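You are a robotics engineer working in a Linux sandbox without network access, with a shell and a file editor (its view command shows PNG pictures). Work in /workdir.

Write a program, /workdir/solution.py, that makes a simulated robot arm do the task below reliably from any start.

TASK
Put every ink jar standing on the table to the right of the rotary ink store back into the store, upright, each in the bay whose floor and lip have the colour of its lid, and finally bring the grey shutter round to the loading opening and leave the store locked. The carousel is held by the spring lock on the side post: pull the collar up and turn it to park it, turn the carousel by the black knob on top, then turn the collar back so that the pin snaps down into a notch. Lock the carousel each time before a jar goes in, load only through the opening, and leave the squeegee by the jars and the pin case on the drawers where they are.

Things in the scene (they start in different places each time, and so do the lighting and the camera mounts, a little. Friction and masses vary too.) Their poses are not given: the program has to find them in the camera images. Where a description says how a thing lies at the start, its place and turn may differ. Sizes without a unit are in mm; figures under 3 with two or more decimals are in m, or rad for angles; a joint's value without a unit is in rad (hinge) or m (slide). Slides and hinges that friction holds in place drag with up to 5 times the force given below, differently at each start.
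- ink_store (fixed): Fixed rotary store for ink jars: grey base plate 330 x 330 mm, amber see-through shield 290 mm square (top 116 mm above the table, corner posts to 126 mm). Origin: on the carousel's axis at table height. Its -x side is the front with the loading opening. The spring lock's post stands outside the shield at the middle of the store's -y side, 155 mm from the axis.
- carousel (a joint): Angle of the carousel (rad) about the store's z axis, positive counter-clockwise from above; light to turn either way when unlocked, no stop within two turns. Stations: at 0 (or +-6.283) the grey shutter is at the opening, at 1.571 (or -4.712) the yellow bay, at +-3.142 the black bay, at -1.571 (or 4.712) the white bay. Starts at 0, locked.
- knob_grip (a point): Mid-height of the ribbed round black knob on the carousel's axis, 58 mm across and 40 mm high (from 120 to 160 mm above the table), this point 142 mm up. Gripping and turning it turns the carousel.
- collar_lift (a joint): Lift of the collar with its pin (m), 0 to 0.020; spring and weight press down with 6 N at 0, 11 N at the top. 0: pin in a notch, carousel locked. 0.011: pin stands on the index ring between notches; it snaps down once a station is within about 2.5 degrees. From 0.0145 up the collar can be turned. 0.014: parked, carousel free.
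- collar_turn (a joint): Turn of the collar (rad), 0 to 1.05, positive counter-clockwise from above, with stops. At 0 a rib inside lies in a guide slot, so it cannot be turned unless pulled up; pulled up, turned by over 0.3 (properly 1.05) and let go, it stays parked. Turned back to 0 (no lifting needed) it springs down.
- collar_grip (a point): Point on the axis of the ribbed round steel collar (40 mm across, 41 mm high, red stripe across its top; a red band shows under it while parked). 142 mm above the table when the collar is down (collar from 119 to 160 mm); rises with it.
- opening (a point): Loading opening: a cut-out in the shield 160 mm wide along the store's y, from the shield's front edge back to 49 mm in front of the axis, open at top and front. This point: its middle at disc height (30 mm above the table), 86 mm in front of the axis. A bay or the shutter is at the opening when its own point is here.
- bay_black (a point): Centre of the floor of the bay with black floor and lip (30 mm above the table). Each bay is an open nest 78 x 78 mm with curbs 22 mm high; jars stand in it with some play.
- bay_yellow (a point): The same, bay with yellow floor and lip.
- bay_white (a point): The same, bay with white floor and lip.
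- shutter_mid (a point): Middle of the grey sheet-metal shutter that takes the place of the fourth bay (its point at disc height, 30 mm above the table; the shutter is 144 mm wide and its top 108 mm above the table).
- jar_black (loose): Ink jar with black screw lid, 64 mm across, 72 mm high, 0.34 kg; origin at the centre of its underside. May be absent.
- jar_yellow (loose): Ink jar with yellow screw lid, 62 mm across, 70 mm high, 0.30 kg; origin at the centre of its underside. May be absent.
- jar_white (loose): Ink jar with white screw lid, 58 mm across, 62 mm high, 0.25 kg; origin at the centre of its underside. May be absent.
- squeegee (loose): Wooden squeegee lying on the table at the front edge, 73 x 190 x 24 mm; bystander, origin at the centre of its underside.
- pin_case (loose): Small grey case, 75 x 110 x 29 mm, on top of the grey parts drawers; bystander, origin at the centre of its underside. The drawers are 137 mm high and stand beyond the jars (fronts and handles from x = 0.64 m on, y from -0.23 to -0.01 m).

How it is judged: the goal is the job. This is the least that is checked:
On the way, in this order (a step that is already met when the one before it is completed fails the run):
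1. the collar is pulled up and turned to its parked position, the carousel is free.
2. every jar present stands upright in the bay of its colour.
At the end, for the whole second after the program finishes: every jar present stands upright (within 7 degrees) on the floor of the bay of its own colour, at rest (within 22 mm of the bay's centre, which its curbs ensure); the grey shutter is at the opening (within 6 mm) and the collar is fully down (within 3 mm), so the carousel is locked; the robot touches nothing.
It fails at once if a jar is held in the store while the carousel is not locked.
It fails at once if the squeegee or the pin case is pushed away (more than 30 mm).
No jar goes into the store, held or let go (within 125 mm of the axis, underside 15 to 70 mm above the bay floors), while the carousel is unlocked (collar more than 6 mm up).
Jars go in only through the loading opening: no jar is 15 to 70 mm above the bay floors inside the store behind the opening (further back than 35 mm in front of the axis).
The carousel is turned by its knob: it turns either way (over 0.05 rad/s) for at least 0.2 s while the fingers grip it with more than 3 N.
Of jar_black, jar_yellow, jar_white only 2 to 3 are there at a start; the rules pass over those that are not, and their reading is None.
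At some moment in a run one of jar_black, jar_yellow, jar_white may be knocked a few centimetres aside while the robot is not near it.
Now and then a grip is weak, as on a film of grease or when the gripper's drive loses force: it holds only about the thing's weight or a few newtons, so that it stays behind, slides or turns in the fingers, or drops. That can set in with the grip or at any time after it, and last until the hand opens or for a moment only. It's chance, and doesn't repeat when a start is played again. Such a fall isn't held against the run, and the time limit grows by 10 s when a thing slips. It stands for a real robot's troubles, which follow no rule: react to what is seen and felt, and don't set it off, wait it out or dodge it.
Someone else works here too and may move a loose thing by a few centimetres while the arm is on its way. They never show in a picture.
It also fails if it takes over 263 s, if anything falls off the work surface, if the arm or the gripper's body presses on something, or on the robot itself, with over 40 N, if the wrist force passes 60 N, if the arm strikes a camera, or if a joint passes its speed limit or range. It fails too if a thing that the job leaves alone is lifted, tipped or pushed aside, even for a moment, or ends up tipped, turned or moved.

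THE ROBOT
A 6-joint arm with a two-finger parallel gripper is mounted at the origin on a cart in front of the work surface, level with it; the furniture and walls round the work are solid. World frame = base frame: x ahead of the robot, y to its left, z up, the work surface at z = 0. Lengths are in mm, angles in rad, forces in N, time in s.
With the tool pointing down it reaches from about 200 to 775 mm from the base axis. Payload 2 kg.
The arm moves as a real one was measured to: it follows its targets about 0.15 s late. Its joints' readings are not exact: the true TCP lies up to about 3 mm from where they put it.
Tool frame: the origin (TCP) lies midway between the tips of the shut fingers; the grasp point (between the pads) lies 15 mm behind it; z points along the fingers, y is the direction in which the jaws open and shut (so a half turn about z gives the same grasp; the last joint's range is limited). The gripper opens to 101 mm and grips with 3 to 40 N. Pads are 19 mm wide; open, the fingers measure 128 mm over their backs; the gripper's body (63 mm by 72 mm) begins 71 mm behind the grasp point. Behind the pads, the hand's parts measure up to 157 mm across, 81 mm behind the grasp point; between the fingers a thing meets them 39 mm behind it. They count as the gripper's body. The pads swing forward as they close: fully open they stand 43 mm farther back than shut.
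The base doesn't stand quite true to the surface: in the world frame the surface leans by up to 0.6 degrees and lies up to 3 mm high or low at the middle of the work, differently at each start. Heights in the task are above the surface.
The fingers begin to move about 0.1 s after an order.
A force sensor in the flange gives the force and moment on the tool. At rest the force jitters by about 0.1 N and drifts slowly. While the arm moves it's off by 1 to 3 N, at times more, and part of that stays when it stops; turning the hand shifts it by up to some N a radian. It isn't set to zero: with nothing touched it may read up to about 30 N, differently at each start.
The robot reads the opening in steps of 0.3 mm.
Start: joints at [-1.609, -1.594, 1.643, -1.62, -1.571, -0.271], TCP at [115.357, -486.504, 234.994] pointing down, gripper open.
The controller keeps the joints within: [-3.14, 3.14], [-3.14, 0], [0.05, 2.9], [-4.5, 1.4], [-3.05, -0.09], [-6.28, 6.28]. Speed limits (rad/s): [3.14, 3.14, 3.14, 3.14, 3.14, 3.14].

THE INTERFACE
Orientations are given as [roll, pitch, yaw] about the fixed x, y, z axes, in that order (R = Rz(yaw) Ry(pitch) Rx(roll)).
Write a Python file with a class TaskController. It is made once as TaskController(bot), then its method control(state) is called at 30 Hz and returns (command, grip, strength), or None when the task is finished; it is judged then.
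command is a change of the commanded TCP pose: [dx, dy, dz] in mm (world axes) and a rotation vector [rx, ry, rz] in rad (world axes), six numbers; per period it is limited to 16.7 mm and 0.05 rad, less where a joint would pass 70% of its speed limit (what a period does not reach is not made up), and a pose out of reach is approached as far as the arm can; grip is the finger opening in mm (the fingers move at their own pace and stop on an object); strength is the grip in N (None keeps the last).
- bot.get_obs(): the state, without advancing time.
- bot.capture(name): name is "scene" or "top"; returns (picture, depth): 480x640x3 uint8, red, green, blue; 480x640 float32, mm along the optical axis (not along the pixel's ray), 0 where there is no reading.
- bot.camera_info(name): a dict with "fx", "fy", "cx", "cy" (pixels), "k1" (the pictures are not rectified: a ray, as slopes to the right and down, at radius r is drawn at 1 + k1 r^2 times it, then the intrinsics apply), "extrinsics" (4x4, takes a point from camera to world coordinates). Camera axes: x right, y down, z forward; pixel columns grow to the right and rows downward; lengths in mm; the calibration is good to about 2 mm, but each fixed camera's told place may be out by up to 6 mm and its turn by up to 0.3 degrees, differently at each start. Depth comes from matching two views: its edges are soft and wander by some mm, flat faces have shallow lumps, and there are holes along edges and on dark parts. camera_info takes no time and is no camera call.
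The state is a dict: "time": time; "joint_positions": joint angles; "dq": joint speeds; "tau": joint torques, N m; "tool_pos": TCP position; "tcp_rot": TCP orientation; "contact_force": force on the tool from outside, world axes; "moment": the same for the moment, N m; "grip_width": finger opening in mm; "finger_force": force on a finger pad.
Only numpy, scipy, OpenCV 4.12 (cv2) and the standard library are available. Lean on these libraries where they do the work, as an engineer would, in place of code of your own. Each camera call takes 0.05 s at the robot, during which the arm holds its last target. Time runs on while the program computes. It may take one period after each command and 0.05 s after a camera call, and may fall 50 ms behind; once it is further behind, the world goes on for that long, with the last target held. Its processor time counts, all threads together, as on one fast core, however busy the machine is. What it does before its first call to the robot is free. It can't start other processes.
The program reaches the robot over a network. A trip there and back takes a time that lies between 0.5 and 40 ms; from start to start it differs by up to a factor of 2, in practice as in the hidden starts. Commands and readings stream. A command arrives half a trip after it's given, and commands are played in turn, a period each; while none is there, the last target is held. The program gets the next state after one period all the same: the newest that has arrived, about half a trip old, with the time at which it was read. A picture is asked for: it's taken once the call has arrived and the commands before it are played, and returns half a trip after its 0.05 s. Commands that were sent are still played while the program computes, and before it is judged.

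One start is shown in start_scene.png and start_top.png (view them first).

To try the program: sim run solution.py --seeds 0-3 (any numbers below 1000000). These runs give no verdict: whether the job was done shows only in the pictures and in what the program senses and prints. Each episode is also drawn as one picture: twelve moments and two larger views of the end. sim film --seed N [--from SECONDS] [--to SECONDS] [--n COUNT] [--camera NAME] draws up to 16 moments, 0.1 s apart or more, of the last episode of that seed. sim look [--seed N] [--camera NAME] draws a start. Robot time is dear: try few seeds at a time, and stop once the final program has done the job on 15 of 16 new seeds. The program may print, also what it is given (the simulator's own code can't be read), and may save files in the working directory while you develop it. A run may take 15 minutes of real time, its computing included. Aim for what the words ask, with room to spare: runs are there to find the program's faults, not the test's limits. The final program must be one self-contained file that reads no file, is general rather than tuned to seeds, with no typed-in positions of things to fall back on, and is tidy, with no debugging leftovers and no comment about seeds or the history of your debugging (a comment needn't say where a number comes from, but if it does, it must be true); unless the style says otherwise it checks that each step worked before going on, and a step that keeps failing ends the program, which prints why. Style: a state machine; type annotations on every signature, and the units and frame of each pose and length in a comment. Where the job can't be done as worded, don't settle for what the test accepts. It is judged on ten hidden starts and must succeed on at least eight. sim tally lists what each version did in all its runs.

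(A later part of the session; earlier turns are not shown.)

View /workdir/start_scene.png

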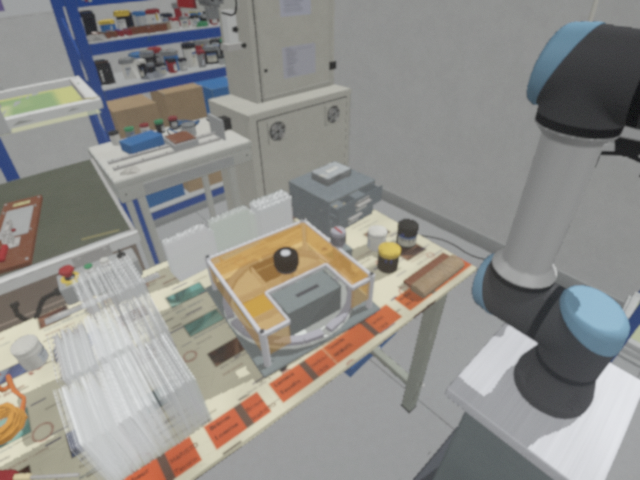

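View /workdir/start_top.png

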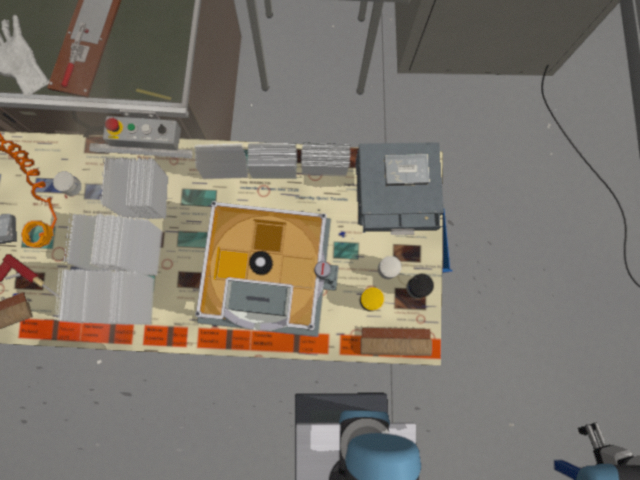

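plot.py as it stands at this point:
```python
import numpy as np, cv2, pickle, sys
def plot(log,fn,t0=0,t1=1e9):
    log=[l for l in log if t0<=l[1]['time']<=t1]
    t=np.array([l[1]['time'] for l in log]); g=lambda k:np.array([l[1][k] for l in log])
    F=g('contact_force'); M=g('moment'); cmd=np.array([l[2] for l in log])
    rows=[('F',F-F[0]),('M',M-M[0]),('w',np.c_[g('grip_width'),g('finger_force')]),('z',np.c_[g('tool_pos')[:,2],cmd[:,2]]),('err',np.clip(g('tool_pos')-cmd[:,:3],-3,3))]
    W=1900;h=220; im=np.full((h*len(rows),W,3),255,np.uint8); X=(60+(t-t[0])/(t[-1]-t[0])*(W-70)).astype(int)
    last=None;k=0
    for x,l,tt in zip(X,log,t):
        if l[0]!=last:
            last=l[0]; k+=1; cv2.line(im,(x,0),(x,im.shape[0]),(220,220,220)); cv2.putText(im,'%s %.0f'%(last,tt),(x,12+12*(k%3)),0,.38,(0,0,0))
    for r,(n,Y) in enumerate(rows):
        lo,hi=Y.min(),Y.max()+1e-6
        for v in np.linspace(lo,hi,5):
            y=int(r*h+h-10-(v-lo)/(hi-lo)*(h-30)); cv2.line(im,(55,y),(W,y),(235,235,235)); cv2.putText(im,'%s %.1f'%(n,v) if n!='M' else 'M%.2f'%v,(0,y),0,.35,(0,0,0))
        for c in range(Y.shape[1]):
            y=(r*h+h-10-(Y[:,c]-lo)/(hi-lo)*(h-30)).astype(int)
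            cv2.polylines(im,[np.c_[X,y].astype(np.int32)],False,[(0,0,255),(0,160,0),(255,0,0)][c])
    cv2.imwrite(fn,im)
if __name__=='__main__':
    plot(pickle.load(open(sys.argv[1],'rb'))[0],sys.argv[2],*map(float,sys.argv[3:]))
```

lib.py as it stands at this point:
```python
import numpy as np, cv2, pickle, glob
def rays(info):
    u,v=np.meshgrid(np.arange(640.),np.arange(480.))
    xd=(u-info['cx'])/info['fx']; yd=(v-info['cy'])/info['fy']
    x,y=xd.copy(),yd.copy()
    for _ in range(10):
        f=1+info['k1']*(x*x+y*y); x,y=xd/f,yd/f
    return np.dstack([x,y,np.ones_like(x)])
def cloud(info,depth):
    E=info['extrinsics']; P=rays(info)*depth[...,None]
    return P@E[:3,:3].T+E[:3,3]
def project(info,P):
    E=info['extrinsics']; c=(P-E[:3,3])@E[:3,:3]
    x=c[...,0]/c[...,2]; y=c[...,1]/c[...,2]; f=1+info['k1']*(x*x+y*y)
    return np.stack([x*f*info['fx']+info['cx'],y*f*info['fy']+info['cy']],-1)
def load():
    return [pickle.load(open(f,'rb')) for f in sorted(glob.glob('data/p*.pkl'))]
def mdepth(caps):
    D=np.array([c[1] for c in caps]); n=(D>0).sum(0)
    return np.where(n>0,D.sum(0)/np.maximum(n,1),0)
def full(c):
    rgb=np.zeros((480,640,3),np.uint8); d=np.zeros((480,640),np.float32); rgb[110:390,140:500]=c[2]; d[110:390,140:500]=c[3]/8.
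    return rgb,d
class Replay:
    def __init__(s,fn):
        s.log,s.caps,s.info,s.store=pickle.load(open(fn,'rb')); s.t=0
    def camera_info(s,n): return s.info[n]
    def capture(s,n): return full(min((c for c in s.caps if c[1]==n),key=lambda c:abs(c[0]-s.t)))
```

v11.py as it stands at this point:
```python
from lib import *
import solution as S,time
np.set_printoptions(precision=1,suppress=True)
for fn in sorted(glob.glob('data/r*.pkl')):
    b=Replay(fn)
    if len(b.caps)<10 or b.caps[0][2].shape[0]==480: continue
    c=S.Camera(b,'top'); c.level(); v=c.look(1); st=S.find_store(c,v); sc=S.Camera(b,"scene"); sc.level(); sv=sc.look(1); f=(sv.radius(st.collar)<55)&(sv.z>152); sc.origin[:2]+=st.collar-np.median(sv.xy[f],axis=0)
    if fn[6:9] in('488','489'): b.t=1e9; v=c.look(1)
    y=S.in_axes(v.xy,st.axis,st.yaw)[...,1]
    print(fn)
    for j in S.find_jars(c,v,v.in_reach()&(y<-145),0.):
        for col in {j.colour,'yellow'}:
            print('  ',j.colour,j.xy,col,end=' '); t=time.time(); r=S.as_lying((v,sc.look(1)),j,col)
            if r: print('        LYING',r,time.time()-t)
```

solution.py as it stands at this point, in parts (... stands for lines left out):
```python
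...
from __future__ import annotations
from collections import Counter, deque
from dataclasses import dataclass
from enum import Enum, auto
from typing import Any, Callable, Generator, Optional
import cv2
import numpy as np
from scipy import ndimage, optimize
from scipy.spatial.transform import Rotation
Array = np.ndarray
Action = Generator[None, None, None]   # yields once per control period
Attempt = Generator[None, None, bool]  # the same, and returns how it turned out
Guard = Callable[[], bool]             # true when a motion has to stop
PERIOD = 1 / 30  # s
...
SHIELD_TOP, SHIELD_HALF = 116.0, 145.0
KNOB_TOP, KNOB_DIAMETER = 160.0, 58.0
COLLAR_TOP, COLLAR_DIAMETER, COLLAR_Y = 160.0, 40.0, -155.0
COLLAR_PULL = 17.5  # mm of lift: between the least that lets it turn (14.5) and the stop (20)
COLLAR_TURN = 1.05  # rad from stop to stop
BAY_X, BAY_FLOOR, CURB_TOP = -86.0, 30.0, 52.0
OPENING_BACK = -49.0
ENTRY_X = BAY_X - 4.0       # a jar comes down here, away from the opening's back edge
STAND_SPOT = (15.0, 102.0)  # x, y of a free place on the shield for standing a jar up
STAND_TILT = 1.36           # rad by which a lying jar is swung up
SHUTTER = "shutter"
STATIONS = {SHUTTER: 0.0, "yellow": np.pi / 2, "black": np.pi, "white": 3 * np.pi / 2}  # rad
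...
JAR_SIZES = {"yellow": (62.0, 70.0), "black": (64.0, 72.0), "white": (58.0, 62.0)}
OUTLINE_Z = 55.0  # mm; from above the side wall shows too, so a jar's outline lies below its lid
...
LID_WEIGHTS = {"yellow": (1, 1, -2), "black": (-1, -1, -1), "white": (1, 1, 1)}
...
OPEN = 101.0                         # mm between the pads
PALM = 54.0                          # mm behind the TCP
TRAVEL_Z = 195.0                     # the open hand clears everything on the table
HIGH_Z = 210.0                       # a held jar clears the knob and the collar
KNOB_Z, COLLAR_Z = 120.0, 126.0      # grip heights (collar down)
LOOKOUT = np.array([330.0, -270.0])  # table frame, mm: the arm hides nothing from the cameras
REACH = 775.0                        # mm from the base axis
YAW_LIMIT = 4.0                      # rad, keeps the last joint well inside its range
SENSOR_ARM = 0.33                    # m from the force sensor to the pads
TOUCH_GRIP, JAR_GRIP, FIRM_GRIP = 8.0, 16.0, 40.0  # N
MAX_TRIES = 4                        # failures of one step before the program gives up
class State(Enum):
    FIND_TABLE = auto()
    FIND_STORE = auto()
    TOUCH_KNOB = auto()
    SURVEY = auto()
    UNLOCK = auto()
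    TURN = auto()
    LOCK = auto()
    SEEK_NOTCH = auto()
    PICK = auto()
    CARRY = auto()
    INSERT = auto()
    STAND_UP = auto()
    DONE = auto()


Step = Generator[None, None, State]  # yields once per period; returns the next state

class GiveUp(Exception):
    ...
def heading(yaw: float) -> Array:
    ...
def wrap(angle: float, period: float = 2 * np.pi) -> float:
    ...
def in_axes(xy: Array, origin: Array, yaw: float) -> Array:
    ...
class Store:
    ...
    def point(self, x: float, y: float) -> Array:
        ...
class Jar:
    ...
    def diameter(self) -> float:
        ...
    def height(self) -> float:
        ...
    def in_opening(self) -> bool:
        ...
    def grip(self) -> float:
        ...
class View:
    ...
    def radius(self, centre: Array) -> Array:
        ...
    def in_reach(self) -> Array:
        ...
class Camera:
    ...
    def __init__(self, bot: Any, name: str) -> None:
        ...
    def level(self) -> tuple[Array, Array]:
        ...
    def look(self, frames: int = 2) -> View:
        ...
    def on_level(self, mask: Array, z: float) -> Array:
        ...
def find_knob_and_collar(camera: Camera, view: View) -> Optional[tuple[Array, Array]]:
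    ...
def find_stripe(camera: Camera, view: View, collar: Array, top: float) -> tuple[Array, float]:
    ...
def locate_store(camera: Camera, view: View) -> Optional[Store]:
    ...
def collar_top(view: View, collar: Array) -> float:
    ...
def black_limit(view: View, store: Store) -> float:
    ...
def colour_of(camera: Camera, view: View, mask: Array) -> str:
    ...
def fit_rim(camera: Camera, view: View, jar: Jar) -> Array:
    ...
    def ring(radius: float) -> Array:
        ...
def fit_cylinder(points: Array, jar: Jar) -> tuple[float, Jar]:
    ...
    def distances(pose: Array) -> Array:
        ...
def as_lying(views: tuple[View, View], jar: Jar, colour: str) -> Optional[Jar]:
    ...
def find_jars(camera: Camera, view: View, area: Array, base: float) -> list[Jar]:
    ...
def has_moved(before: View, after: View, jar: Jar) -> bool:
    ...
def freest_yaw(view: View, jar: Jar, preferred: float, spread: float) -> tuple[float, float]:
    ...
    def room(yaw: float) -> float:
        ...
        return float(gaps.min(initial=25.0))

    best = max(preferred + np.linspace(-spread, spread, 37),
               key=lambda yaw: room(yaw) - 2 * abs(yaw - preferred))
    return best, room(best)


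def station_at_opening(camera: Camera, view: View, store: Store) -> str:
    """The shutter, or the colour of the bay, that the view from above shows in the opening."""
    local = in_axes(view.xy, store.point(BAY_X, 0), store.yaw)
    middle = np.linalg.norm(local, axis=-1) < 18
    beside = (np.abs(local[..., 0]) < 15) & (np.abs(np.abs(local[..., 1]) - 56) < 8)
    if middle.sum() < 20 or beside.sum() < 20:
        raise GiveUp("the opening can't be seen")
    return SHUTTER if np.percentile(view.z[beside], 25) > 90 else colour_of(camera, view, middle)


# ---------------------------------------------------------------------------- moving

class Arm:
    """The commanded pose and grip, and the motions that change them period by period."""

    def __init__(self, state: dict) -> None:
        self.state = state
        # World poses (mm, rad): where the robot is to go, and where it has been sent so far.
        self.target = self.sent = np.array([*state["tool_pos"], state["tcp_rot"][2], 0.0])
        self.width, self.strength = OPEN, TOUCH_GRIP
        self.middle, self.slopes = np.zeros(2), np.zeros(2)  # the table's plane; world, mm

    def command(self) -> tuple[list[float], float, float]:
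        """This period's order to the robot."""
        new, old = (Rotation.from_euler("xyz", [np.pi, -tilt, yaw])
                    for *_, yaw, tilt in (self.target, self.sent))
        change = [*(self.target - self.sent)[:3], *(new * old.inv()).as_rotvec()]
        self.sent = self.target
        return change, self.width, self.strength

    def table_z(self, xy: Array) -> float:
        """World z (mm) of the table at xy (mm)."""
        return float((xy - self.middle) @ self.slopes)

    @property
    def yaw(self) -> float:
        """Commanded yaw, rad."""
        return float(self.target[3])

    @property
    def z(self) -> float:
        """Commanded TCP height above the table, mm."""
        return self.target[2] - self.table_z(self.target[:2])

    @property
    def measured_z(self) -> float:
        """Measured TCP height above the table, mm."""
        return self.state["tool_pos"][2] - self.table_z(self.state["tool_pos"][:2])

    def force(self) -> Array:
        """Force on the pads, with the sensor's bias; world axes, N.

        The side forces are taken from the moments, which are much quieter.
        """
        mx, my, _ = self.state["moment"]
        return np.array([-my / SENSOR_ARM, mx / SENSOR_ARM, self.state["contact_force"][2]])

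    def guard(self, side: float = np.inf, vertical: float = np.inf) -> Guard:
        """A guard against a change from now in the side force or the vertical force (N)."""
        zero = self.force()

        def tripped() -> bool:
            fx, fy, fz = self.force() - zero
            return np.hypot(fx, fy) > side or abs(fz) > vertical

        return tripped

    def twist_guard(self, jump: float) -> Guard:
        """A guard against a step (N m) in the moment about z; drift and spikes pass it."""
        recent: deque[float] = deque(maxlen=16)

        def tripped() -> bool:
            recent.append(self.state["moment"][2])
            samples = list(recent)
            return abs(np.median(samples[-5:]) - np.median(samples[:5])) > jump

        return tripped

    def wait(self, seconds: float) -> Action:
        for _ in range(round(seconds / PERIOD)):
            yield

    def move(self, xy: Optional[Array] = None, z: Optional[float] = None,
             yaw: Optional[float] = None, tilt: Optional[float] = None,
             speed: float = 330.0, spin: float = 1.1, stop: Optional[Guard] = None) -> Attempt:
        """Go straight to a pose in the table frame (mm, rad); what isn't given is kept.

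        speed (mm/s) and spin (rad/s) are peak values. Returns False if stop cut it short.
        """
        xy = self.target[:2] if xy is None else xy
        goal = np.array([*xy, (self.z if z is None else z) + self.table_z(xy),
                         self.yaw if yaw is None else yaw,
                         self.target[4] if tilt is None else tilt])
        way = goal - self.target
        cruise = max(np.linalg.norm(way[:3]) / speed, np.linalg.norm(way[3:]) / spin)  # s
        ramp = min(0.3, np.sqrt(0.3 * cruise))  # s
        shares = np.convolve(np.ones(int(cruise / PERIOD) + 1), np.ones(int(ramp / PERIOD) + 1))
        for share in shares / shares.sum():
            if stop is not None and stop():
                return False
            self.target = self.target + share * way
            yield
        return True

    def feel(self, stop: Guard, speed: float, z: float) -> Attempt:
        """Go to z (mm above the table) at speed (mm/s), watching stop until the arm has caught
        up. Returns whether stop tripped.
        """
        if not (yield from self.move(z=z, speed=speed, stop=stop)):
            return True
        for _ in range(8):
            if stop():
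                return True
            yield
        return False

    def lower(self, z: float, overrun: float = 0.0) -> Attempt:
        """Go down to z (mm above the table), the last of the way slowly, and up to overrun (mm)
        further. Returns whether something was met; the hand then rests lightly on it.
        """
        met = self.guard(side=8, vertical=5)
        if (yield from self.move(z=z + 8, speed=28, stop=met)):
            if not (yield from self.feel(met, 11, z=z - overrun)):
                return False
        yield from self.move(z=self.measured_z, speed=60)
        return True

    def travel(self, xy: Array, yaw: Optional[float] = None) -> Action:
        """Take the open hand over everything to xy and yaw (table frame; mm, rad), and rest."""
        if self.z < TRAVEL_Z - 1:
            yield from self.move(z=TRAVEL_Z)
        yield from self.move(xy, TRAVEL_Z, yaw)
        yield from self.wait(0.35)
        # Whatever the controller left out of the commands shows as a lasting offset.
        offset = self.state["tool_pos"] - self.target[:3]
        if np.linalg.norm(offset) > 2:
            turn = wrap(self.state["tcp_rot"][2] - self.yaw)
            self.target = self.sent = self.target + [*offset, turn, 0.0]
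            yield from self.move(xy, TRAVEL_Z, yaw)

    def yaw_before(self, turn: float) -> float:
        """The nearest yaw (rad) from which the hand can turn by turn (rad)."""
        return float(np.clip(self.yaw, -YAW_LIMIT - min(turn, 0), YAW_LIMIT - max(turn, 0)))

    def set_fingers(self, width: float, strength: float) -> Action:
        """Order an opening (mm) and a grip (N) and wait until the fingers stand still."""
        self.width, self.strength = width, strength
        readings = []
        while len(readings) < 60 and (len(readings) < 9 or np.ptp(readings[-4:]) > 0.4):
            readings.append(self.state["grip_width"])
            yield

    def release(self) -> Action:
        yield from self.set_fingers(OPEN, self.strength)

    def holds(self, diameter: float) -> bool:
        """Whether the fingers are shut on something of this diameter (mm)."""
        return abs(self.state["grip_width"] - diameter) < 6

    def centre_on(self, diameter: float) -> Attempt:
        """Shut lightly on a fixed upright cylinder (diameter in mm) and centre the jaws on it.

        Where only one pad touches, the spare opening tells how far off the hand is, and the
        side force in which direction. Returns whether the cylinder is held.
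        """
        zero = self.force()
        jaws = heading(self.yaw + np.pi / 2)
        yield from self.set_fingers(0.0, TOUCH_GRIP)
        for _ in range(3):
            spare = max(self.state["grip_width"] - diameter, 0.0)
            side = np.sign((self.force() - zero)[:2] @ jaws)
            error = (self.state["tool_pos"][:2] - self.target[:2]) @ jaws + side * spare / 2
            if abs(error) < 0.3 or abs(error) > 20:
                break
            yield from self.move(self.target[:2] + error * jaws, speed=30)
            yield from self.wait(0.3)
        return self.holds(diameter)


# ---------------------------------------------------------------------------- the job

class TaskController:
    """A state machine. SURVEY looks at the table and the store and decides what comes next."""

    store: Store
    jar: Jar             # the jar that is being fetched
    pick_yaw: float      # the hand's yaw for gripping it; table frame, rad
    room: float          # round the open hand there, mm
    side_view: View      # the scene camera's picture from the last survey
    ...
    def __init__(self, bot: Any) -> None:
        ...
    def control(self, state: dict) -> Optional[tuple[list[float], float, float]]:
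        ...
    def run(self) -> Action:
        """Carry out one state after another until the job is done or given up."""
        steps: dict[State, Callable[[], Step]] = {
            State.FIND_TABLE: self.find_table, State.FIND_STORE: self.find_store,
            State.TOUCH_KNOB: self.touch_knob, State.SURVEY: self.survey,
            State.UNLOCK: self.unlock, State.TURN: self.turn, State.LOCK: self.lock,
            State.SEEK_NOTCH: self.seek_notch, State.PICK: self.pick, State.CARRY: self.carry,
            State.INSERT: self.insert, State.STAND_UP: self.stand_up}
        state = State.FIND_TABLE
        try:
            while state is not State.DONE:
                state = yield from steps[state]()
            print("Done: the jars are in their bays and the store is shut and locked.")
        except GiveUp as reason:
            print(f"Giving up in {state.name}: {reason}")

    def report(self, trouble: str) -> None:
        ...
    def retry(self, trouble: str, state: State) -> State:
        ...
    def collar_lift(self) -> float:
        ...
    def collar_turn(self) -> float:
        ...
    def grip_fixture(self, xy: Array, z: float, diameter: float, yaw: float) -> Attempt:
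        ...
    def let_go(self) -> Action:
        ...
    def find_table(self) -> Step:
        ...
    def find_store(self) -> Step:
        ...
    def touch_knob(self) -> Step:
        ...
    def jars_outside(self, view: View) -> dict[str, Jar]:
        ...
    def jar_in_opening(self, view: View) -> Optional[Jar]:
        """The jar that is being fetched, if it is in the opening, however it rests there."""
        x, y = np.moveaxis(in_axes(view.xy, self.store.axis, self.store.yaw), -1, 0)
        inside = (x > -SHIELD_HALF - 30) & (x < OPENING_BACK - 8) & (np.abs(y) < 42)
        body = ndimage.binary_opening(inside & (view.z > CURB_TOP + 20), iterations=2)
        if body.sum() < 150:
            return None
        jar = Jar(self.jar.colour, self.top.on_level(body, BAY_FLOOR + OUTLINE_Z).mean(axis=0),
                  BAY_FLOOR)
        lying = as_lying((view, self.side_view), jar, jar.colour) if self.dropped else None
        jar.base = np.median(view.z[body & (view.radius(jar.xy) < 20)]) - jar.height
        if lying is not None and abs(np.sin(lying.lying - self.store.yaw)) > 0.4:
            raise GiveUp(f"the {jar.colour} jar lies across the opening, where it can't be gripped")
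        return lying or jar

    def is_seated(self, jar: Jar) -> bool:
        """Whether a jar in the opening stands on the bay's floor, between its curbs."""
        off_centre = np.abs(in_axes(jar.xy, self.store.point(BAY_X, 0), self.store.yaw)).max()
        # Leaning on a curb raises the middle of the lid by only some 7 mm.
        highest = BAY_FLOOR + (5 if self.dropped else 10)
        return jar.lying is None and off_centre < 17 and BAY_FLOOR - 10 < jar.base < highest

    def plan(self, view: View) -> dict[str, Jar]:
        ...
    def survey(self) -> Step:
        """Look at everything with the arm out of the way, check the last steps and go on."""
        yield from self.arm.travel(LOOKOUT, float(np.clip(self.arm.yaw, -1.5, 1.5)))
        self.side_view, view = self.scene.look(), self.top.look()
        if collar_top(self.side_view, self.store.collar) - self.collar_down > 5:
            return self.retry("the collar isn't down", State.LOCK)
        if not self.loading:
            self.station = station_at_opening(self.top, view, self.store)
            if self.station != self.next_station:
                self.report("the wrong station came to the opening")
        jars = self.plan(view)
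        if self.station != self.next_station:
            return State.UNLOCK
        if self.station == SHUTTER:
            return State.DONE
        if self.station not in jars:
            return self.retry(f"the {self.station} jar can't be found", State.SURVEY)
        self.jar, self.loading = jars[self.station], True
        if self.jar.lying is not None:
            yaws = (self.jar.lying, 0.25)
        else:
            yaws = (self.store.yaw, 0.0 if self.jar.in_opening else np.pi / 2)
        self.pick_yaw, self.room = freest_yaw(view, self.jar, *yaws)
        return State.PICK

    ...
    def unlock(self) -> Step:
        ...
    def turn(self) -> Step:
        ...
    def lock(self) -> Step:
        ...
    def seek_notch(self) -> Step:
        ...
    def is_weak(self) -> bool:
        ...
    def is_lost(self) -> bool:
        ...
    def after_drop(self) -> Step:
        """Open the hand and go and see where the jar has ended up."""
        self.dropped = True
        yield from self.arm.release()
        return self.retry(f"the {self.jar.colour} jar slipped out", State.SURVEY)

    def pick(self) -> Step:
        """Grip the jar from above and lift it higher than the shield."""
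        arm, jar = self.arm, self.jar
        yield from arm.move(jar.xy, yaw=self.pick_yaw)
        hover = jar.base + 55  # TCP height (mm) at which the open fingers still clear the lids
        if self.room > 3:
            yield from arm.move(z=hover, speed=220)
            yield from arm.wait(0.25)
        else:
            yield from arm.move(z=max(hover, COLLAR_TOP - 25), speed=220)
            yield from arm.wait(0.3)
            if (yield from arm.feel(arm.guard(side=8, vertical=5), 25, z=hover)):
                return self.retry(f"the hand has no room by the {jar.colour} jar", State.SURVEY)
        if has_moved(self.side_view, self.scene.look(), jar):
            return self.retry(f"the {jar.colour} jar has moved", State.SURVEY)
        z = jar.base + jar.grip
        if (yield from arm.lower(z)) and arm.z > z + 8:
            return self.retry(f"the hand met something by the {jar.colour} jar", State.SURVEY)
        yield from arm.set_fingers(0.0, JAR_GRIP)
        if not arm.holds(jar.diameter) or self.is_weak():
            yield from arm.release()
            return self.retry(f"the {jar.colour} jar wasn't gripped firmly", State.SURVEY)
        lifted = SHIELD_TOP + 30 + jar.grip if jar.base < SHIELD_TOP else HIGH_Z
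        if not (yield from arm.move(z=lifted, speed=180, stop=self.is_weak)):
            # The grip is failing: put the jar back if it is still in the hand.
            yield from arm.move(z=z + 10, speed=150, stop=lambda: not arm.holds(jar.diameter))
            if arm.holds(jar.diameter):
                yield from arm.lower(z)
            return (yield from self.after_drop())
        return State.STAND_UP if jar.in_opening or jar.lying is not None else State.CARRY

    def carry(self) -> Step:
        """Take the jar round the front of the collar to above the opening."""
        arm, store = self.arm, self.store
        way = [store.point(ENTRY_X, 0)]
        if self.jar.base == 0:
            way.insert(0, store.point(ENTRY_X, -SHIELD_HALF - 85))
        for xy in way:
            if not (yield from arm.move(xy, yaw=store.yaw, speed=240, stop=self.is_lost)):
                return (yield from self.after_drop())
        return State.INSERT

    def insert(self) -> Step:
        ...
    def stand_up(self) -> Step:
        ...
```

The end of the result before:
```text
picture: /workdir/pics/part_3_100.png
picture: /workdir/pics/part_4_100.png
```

```bash
cd /workdir; cat > inj5.py <<'E'

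_jo=_Base.jar_in_opening
def _j(s,v):
    r=_jo(s,v); print('in opening',r,r and in_axes(r.xy,s.store.axis,s.store.yaw),s.dropped); return r
_Base.jar_in_opening=_j
def _inject(s,st,r):
    return None if st['time']>110 else r
E
cat solution.py shim.py inj5.py > dev.py; sim run dev.py --seeds 100 | tee out.txt; f=$(grep -o 'data/r[0-9]*.pkl' out.txt); python3 plot.py $f o2.png 84 105; python3 - $f <<'E'
from lib import *
import sys
b=Replay(sys.argv[1]); k=b.store['axis']; y=b.store['yaw']; p=np.r_[k-86*np.array([np.cos(y),np.sin(y)]),70]; T=[]
tt=[c[0] for c in b.caps if c[1]=='top']; print(tt)
for t in tt[-2:]:
    for n in('top','scene'):
        b.t=t; im,d=b.capture(n); u,v=project(b.info[n],p).astype(int); sl=np.s_[v-40:v+40,u-40:u+40]; P=cloud(b.info[n],d)
        z=cv2.applyColorMap(np.clip((P[...,2]-10)/130*255,0,255).astype(np.uint8),cv2.COLORMAP_TURBO)
        T.append(np.vstack([cv2.resize(x[sl],None,fx=6,fy=6,interpolation=cv2.INTER_CUBIC) for x in(im[...,::-1],z)]))
cv2.imwrite('o1.png',np.hstack(T))
E
```

View /workdir/o1.png

View /workdir/o2.png

```text
seed 100: ran (111.41 s, 0.63 s of it while the program computed)
  peaks (forces smoothed over 0.04 s; joint_speed as a share of its limit): {'wrist_N': 17.39, 'joint_speed': 0.54}; upsets: ['jar_white knocked at 7.6 s']
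  printed:
        locate_store Store(axis=array([541.83, 236.98]), collar=array([534.5,  82.1]), yaw=-0.04726119723630244)
        freest_yaw (Jar(colour='black', xy=array([515.76, -42.01]), base=0.0, lying=None), array([ 0.56, 25.  ]))
    in opening Jar(colour='black', xy=array([456.45, 247.19]), base=np.float64(30.135077821080245), lying=None) [-86.13  -2.2 ] False
        freest_yaw (Jar(colour='white', xy=array([ 622.7 , -132.91]), base=0.0, lying=None), array([ 0.04, -4.51]))
    in opening Jar(colour='white', xy=array([470.86, 241.6 ]), base=30.0, lying=np.float64(3.1221555465184005)) [-71.47  -7.1 ] True
        freest_yaw (Jar(colour='white', xy=array([470.86, 241.6 ]), base=30.0, lying=np.float64(3.1221555465184005)), array([  3.33, -14.76]))
    log data/r207834580.pkl Store(axis=array([542.59, 245.31]), collar=array([535.61,  90.98]), yaw=-0.04726119723630244)
    find_table@0 find_store@0 touch_knob@0 unlock@13 turn@21 lock@29 survey@36 pick@39 carry@47 insert@49 survey@55 unlock@57 turn@66 lock@72 survey@80 pick@82 carry@93 insert@95 survey@101 pick@103
    0.0 12.5 t1.03 -0.9 0.1 12.8 t1.03 -0.0
seed 100 drawn, picture: /workdir/pics/film_51_100.png
1 run
[0.1917, 0.4917, 38.8167, 56.8083, 81.6333, 103.2417]
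```

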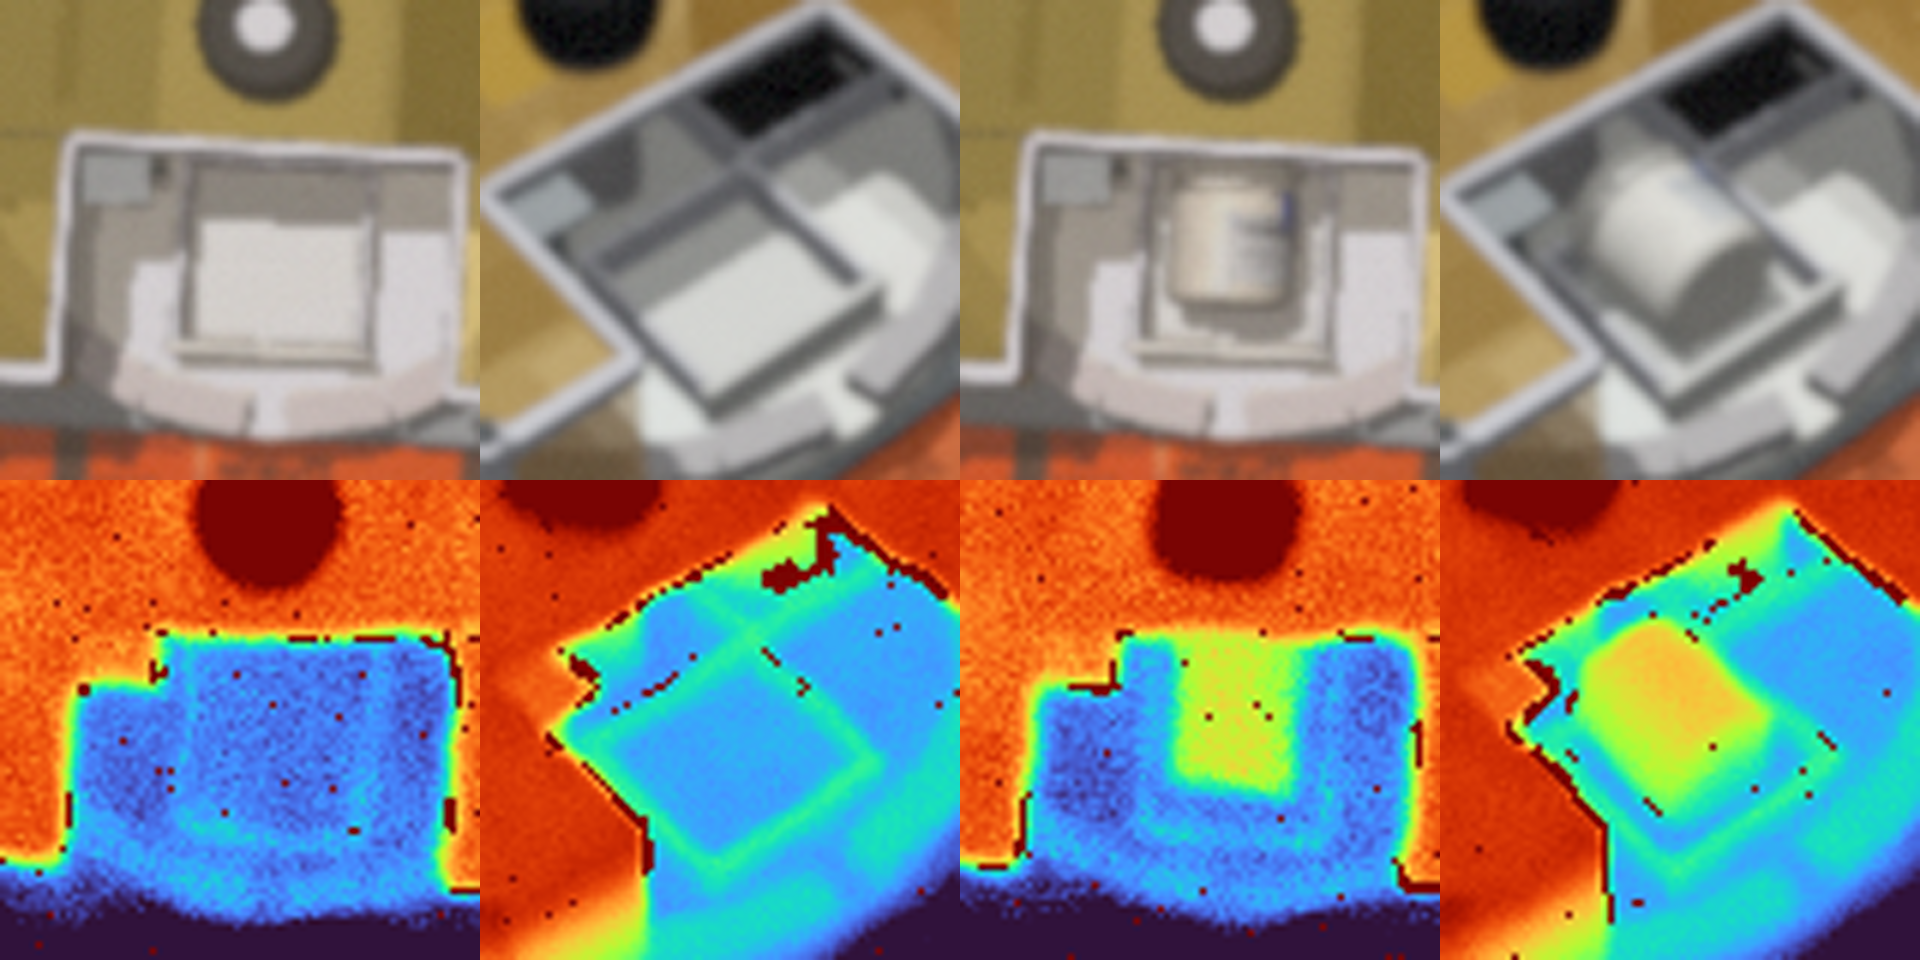

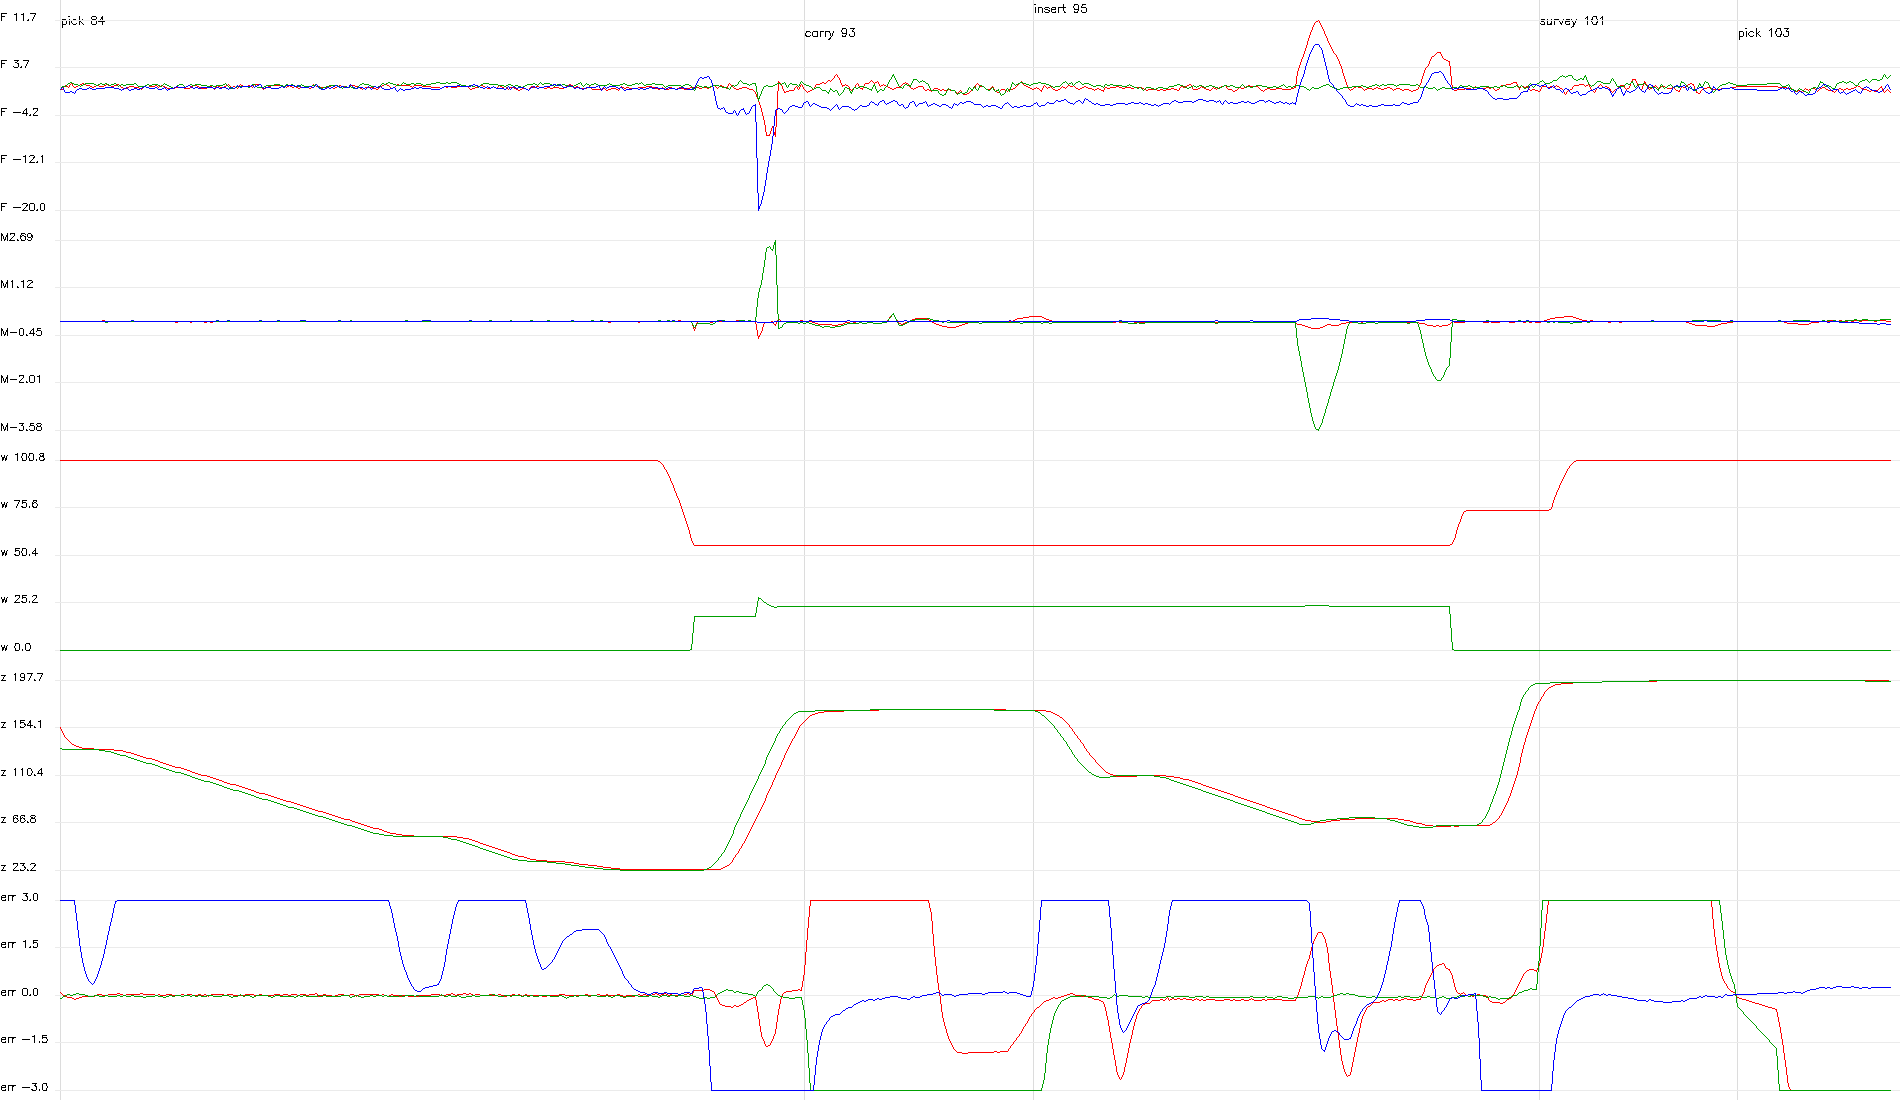

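```bash
cd /workdir; python3 - <<'E'
s=open('solution.py').read()
def rep(a,b):
    global s
    assert s.count(a)==1,a
    s=s.replace(a,b)
def between(a,b,new):
    global s
    i=s.index(a); j=s.index(b,i) if b else len(s)
    s=s[:i]+new+s[j:]
rep('''def station_at_opening(''','''def clear_of_overhang(view: View, jar: Jar) -> Array:
    """The nearby x, y (table frame, mm) from which the jar can rise past all that is taller."""
    radius, wanted = view.radius(jar.xy), jar.diameter / 2 + 15
    taller = ndimage.binary_opening(view.z > jar.base + jar.height + 15) & (radius < wanted)
    if jar.in_opening or not taller.any():
        return jar.xy
    away = jar.xy - view.xy[taller].mean(axis=0)
    return jar.xy + away / np.linalg.norm(away) * (wanted - radius[taller].min())


def station_at_opening(''')
rep('''        self.pick_yaw, self.room = freest_yaw(view, self.jar, *yaws)
''','''        self.pick_yaw, self.room = freest_yaw(view, self.jar, *yaws)
        self.lift_xy = clear_of_overhang(view, self.jar)
''')
rep("    side_view: View ","    lift_xy: Array       # where it is lifted from; table frame, mm\n    side_view: View ")
between('''        lying = as_lying((view, self.side_view), jar, jar.colour) if''',"    def is_seated",'''        if self.dropped and as_lying((view, self.side_view), jar, jar.colour):
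            raise GiveUp(f"the {jar.colour} jar lies in its bay, where the curbs bar the fingers")
        jar.base = np.median(view.z[body & (view.radius(jar.xy) < 20)]) - jar.height
        return jar

''')
rep("if it is in the opening, however it rests there.","if it stands or leans in the opening.")
rep("return jar.lying is None and off_centre","return off_centre")
rep('''        """Grip the jar from above and lift it higher than the shield."""''','''        """Grip the jar from above, unless it has been moved since the survey."""''')
between("        lifted = SHIELD_TOP + 30","    def carry(self)",'''        return State.LIFT

    def lift(self) -> Step:
        """Lift the jar higher than the shield; put it back if it snags or the grip fails."""
        arm, jar = self.arm, self.jar
        start = arm.z
        snagged = arm.guard(vertical=15)

        def in_trouble() -> bool:
            return self.is_weak() or snagged()

        if np.linalg.norm(self.lift_xy - jar.xy) > 1:
            yield from arm.move(z=start + 4, speed=40, stop=in_trouble)
            yield from arm.move(self.lift_xy, speed=40, stop=in_trouble)
            yield from arm.wait(0.15)
        top = SHIELD_TOP + 30 + jar.grip if jar.base < SHIELD_TOP else HIGH_Z
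        if (yield from arm.move(z=top, speed=180, stop=in_trouble)):
            return State.STAND_UP if jar.in_opening or jar.lying is not None else State.CARRY
        yield from arm.move(z=min(arm.z, start + 20), speed=150,
                            stop=lambda: not arm.holds(jar.diameter))
        yield from arm.wait(0.25)
        if arm.holds(jar.diameter):
            yield from arm.lower(start)
        return (yield from self.after_drop())

''')
rep("    CARRY = auto()\n","    LIFT = auto()\n    CARRY = auto()\n")
rep('''State.PICK: self.pick, State.CARRY: self.carry,
            State.INSERT: self.insert, State.STAND_UP: self.stand_up}''','''State.PICK: self.pick, State.LIFT: self.lift,
            State.CARRY: self.carry, State.INSERT: self.insert, State.STAND_UP: self.stand_up}''')
rep('jar slipped out"','jar wasn\'t held securely"')
open('solution.py','w').write(s)
E
python3 - <<'E'
import sys; sys.path.insert(0,'/workdir')
import os; os.chdir('/workdir')
from lib import *
# vertical force change from grip to free lift, over all logged picks
out=[]
for f in sorted(glob.glob('data/r*.pkl')):
    L=pickle.load(open(f,'rb'))[0]
    for i in range(8,len(L)-40):
        if L[i][0] in('pick','carry') and L[i][3]==0 and L[i][1]['finger_force']>8 and L[i][2][2]>L[i-1][2][2]+1e-3 and abs(L[i-1][2][2]-L[i-3][2][2])<1e-6 and L[i][2][2]<150:
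            F=np.array([l[1]['contact_force'][2] for l in L[i:i+32]]); out.append((round(float(abs(F-F[0]).max()),1),f[6:9]))
print(sorted(out)[-14:],len(out))
E
awk 'length>100{print FNR}' solution.py
cat > inj6.py <<'E'

_c=clear_of_overhang
def clear_of_overhang(v,j):
    r=_c(v,j); print('shift',r-j.xy); return r
_S={'k':0,'n':0}
def _inject(s,st,r):
    # on the other starts: the first jar stays behind, the second is let go just above the table
    if not hasattr(s,'store') or abs(s.store.axis[1]-245)<6 and abs(s.store.yaw+.047)<.01: return r
    if s._tag=='lift':
        n=sum(q.startswith('lift@') for q in s._seq)
        if n==1: return r[0],s.jar.diameter+1 if s.arm.measured_z<s.jar.grip+32 else r[1],r[2]
        if n==3 and s.arm.measured_z>s.jar.grip+10 and _S['k']<5: _S['k']+=1; return r[0],s.jar.diameter+1,r[2]
    return r
E
cat solution.py shim.py inj6.py > dev.py; time sim run dev.py --seeds 100,16,12,14
```

```text
[(8.3, '635'), (8.4, '881'), (8.5, '134'), (8.6, '130'), (8.6, '710'), (8.7, '332'), (8.7, '878'), (8.8, '427'), (9.2, '710'), (9.5, '147'), (9.5, '332'), (9.5, '985'), (10.0, '635'), (22.0, '207')] 74
seed 100: ran (130.84 s, 1.18 s of it while the program computed)
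  peaks (forces smoothed over 0.04 s; joint_speed as a share of its limit): {'wrist_N': 14.29, 'joint_speed': 0.54}; upsets: ['jar_white knocked at 7.6 s']
  printed:
        locate_store Store(axis=array([541.83, 236.99]), collar=array([534.45,  82.1 ]), yaw=-0.04765281105700129)
        freest_yaw (Jar(colour='black', xy=array([515.76, -41.88]), base=0.0, lying=None), array([ 0.56, 25.  ]))
    shift [0. 0.]
        freest_yaw (Jar(colour='white', xy=array([ 622.93, -133.23]), base=0.0, lying=None), array([ 0.13, -4.26]))
    shift [-16.89  -2.82]
    Done: the jars are in their bays and the store is shut and locked.
    log data/r228392616.pkl Store(axis=array([542.58, 245.37]), collar=array([535.56,  91.06]), yaw=-0.04765281105700129)
    find_table@0 find_store@0 touch_knob@1 unlock@13 turn@21 lock@30 survey@37 pick@39 lift@46 carry@47 insert@49 survey@55 unlock@57 turn@66 lock@72 survey@80 pick@82 lift@92 carry@94 insert@97 survey@102 unlock@105 turn@114 lock@120 survey@127
    -1.2 12.6 t1.01 -0.9 -0.4 11.5 t1.03 -0.6 -0.6 12.3 t1.03 0.3
seed 16: ran (195.1 s, 2.33 s of it while the program computed)
  peaks (forces smoothed over 0.04 s; joint_speed as a share of its limit): {'wrist_N': 34.0, 'joint_speed': 0.56}; upsets: ['jar_black was moved 20 mm at 2.8 s']
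  printed:
        locate_store Store(axis=array([549.78, 257.28]), collar=array([593.93, 108.49]), yaw=0.2884823785136828)
        freest_yaw (Jar(colour='yellow', xy=array([ 615.98, -174.79]), base=0.0, lying=None), array([0.29, 2.13]))
    shift [-4.28 -1.05]
    49.8 s: the yellow jar wasn't held securely
        freest_yaw (Jar(colour='yellow', xy=array([ 615.97, -175.63]), base=0.0, lying=None), array([0.2 , 2.59]))
    shift [-5.02 -1.62]
        freest_yaw (Jar(colour='black', xy=array([ 463.76, -214.49]), base=0.0, lying=None), array([ 0.29, 25.  ]))
    shift [0. 0.]
    107.1 s: the black jar wasn't held securely
        freest_yaw (Jar(colour='black', xy=array([ 447.72, -206.08]), base=0.0, lying=None), array([ 0.29, 25.  ]))
    shift [0. 0.]
        freest_yaw (Jar(colour='white', xy=array([433.8 , -21.68]), base=0.0, lying=None), array([ 0.46, 25.  ]))
    shift [0. 0.]
    Done: the jars are in their bays and the store is shut and locked.
    log data/r225814069.pkl Store(axis=array([550.34, 261.08]), collar=array([594.7 , 113.13]), yaw=0.2884823785136828)
    find_table@0 find_store@0 touch_knob@1 unlock@13 turn@21 lock@28 survey@35 pick@38 lift@47 survey@50 pick@52 lift@62 carry@64 insert@66 survey@72 unlock@74 turn@83 lock@90 survey@97 pick@99 lift@105 survey@107 pick@109 lift@114 carry@116 insert@118 survey@124 unlock@126 turn@135 lock@142 survey@149 pick@151 lift@157 carry@158 insert@160 survey@166 unlock@168 turn@177 lock@184 survey@191
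    -0.1 13.4 t1.15 -0.2 -0.3 13.6 t1.19 0.3 0.1 12.8 t1.16 0.5 -0.7 14.0 t1.15 0.7
seed 12: ran (146.65 s, 1.47 s of it while the program computed)
  peaks (forces smoothed over 0.04 s; joint_speed as a share of its limit): {'wrist_N': 19.29, 'joint_speed': 0.57}; upsets: ['jar_black knocked at 14.6 s']
  printed:
        locate_store Store(axis=array([557.67, 292.5 ]), collar=array([558.01, 137.62]), yaw=0.0022188038162923806)
        freest_yaw (Jar(colour='yellow', xy=array([ 532.  , -138.79]), base=0.0, lying=None), array([ 0.96, 25.  ]))
    shift [0. 0.]
    45.6 s: the yellow jar wasn't held securely
        freest_yaw (Jar(colour='yellow', xy=array([ 529.56, -137.33]), base=0.0, lying=None), array([ 1.05, 25.  ]))
    shift [0. 0.]
        freest_yaw (Jar(colour='black', xy=array([ 506.61, -193.83]), base=0.0, lying=None), array([ 0., 25.]))
    shift [0. 0.]
    98.6 s: the black jar wasn't held securely
        freest_yaw (Jar(colour='black', xy=array([ 485.11, -188.06]), base=0.0, lying=None), array([ 0., 25.]))
    shift [0. 0.]
    Done: the jars are in their bays and the store is shut and locked.
    log data/r224545478.pkl Store(axis=array([555.21, 288.56]), collar=array([556.22, 134.09]), yaw=0.0022188038162923806)
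    find_table@0 find_store@0 touch_knob@1 unlock@13 turn@22 lock@28 survey@35 pick@38 lift@43 survey@46 pick@48 lift@54 carry@55 insert@57 survey@63 unlock@65 turn@75 lock@81 survey@88 pick@90 lift@97 survey@99 pick@101 lift@106 carry@107 insert@110 survey@115 unlock@118 turn@127 lock@135 survey@143
    0.7 12.4 t1.05 0.4 0.3 13.0 t1.08 -0.3 -0.4 12.4 t1.06 -1.1
seed 14: ran (189.07 s, 2.56 s of it while the program computed)
  peaks (forces smoothed over 0.04 s; joint_speed as a share of its limit): {'wrist_N': 14.46, 'joint_speed': 0.5}; upsets: ['jar_white knocked at 47.2 s']
  printed:
        locate_store Store(axis=array([572.05, 265.37]), collar=array([556.18, 111.04]), yaw=-0.10249471743629156)
        freest_yaw (Jar(colour='yellow', xy=array([ 585.13, -163.99]), base=0.0, lying=None), array([-0.02, 25.  ]))
    shift [0. 0.]
    46.5 s: the yellow jar wasn't held securely
        freest_yaw (Jar(colour='yellow', xy=array([ 584.55, -163.6 ]), base=0.0, lying=None), array([-0.02, 25.  ]))
    shift [0. 0.]
        freest_yaw (Jar(colour='black', xy=array([442.71, -24.23]), base=0.0, lying=None), array([-0.1, 25. ]))
    shift [0. 0.]
    100.2 s: the black jar wasn't held securely
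        freest_yaw (Jar(colour='black', xy=array([428.01, -19.59]), base=0.0, lying=None), array([-0.1, 25. ]))
    shift [0. 0.]
        freest_yaw (Jar(colour='white', xy=array([ 426.74, -171.76]), base=0.0, lying=None), array([ 0.16, 25.  ]))
    shift [0. 0.]
    Done: the jars are in their bays and the store is shut and locked.
    log data/r742576896.pkl Store(axis=array([573.31, 258.57]), collar=array([557.11, 103.78]), yaw=-0.10249471743629156)
    find_table@0 find_store@0 touch_knob@1 unlock@14 turn@22 lock@28 survey@36 pick@38 lift@44 survey@47 pick@49 lift@55 carry@56 insert@59 survey@64 unlock@67 turn@76 lock@83 survey@90 pick@92 lift@98 survey@100 pick@102 lift@108 carry@109 insert@111 survey@117 unlock@119 turn@129 lock@136 survey@142 pick@145 lift@151 carry@152 insert@154 survey@160 unlock@163 turn@172 lock@178 survey@185
    -0.5 12.6 t1.04 0.4 0.1 13.8 t1.04 -0.3 0.2 12.0 t1.04 0.6 0.3 13.6 t1.03 -0.0
seed 12 drawn, picture: /workdir/pics/film_55_12.png
seed 14 drawn, picture: /workdir/pics/film_55_14.png
seed 16 drawn, picture: /workdir/pics/film_55_16.png
seed 100 drawn, picture: /workdir/pics/film_55_100.png
4 run

real	5m36.668s
user	0m0.030s
sys	0m0.012s
```

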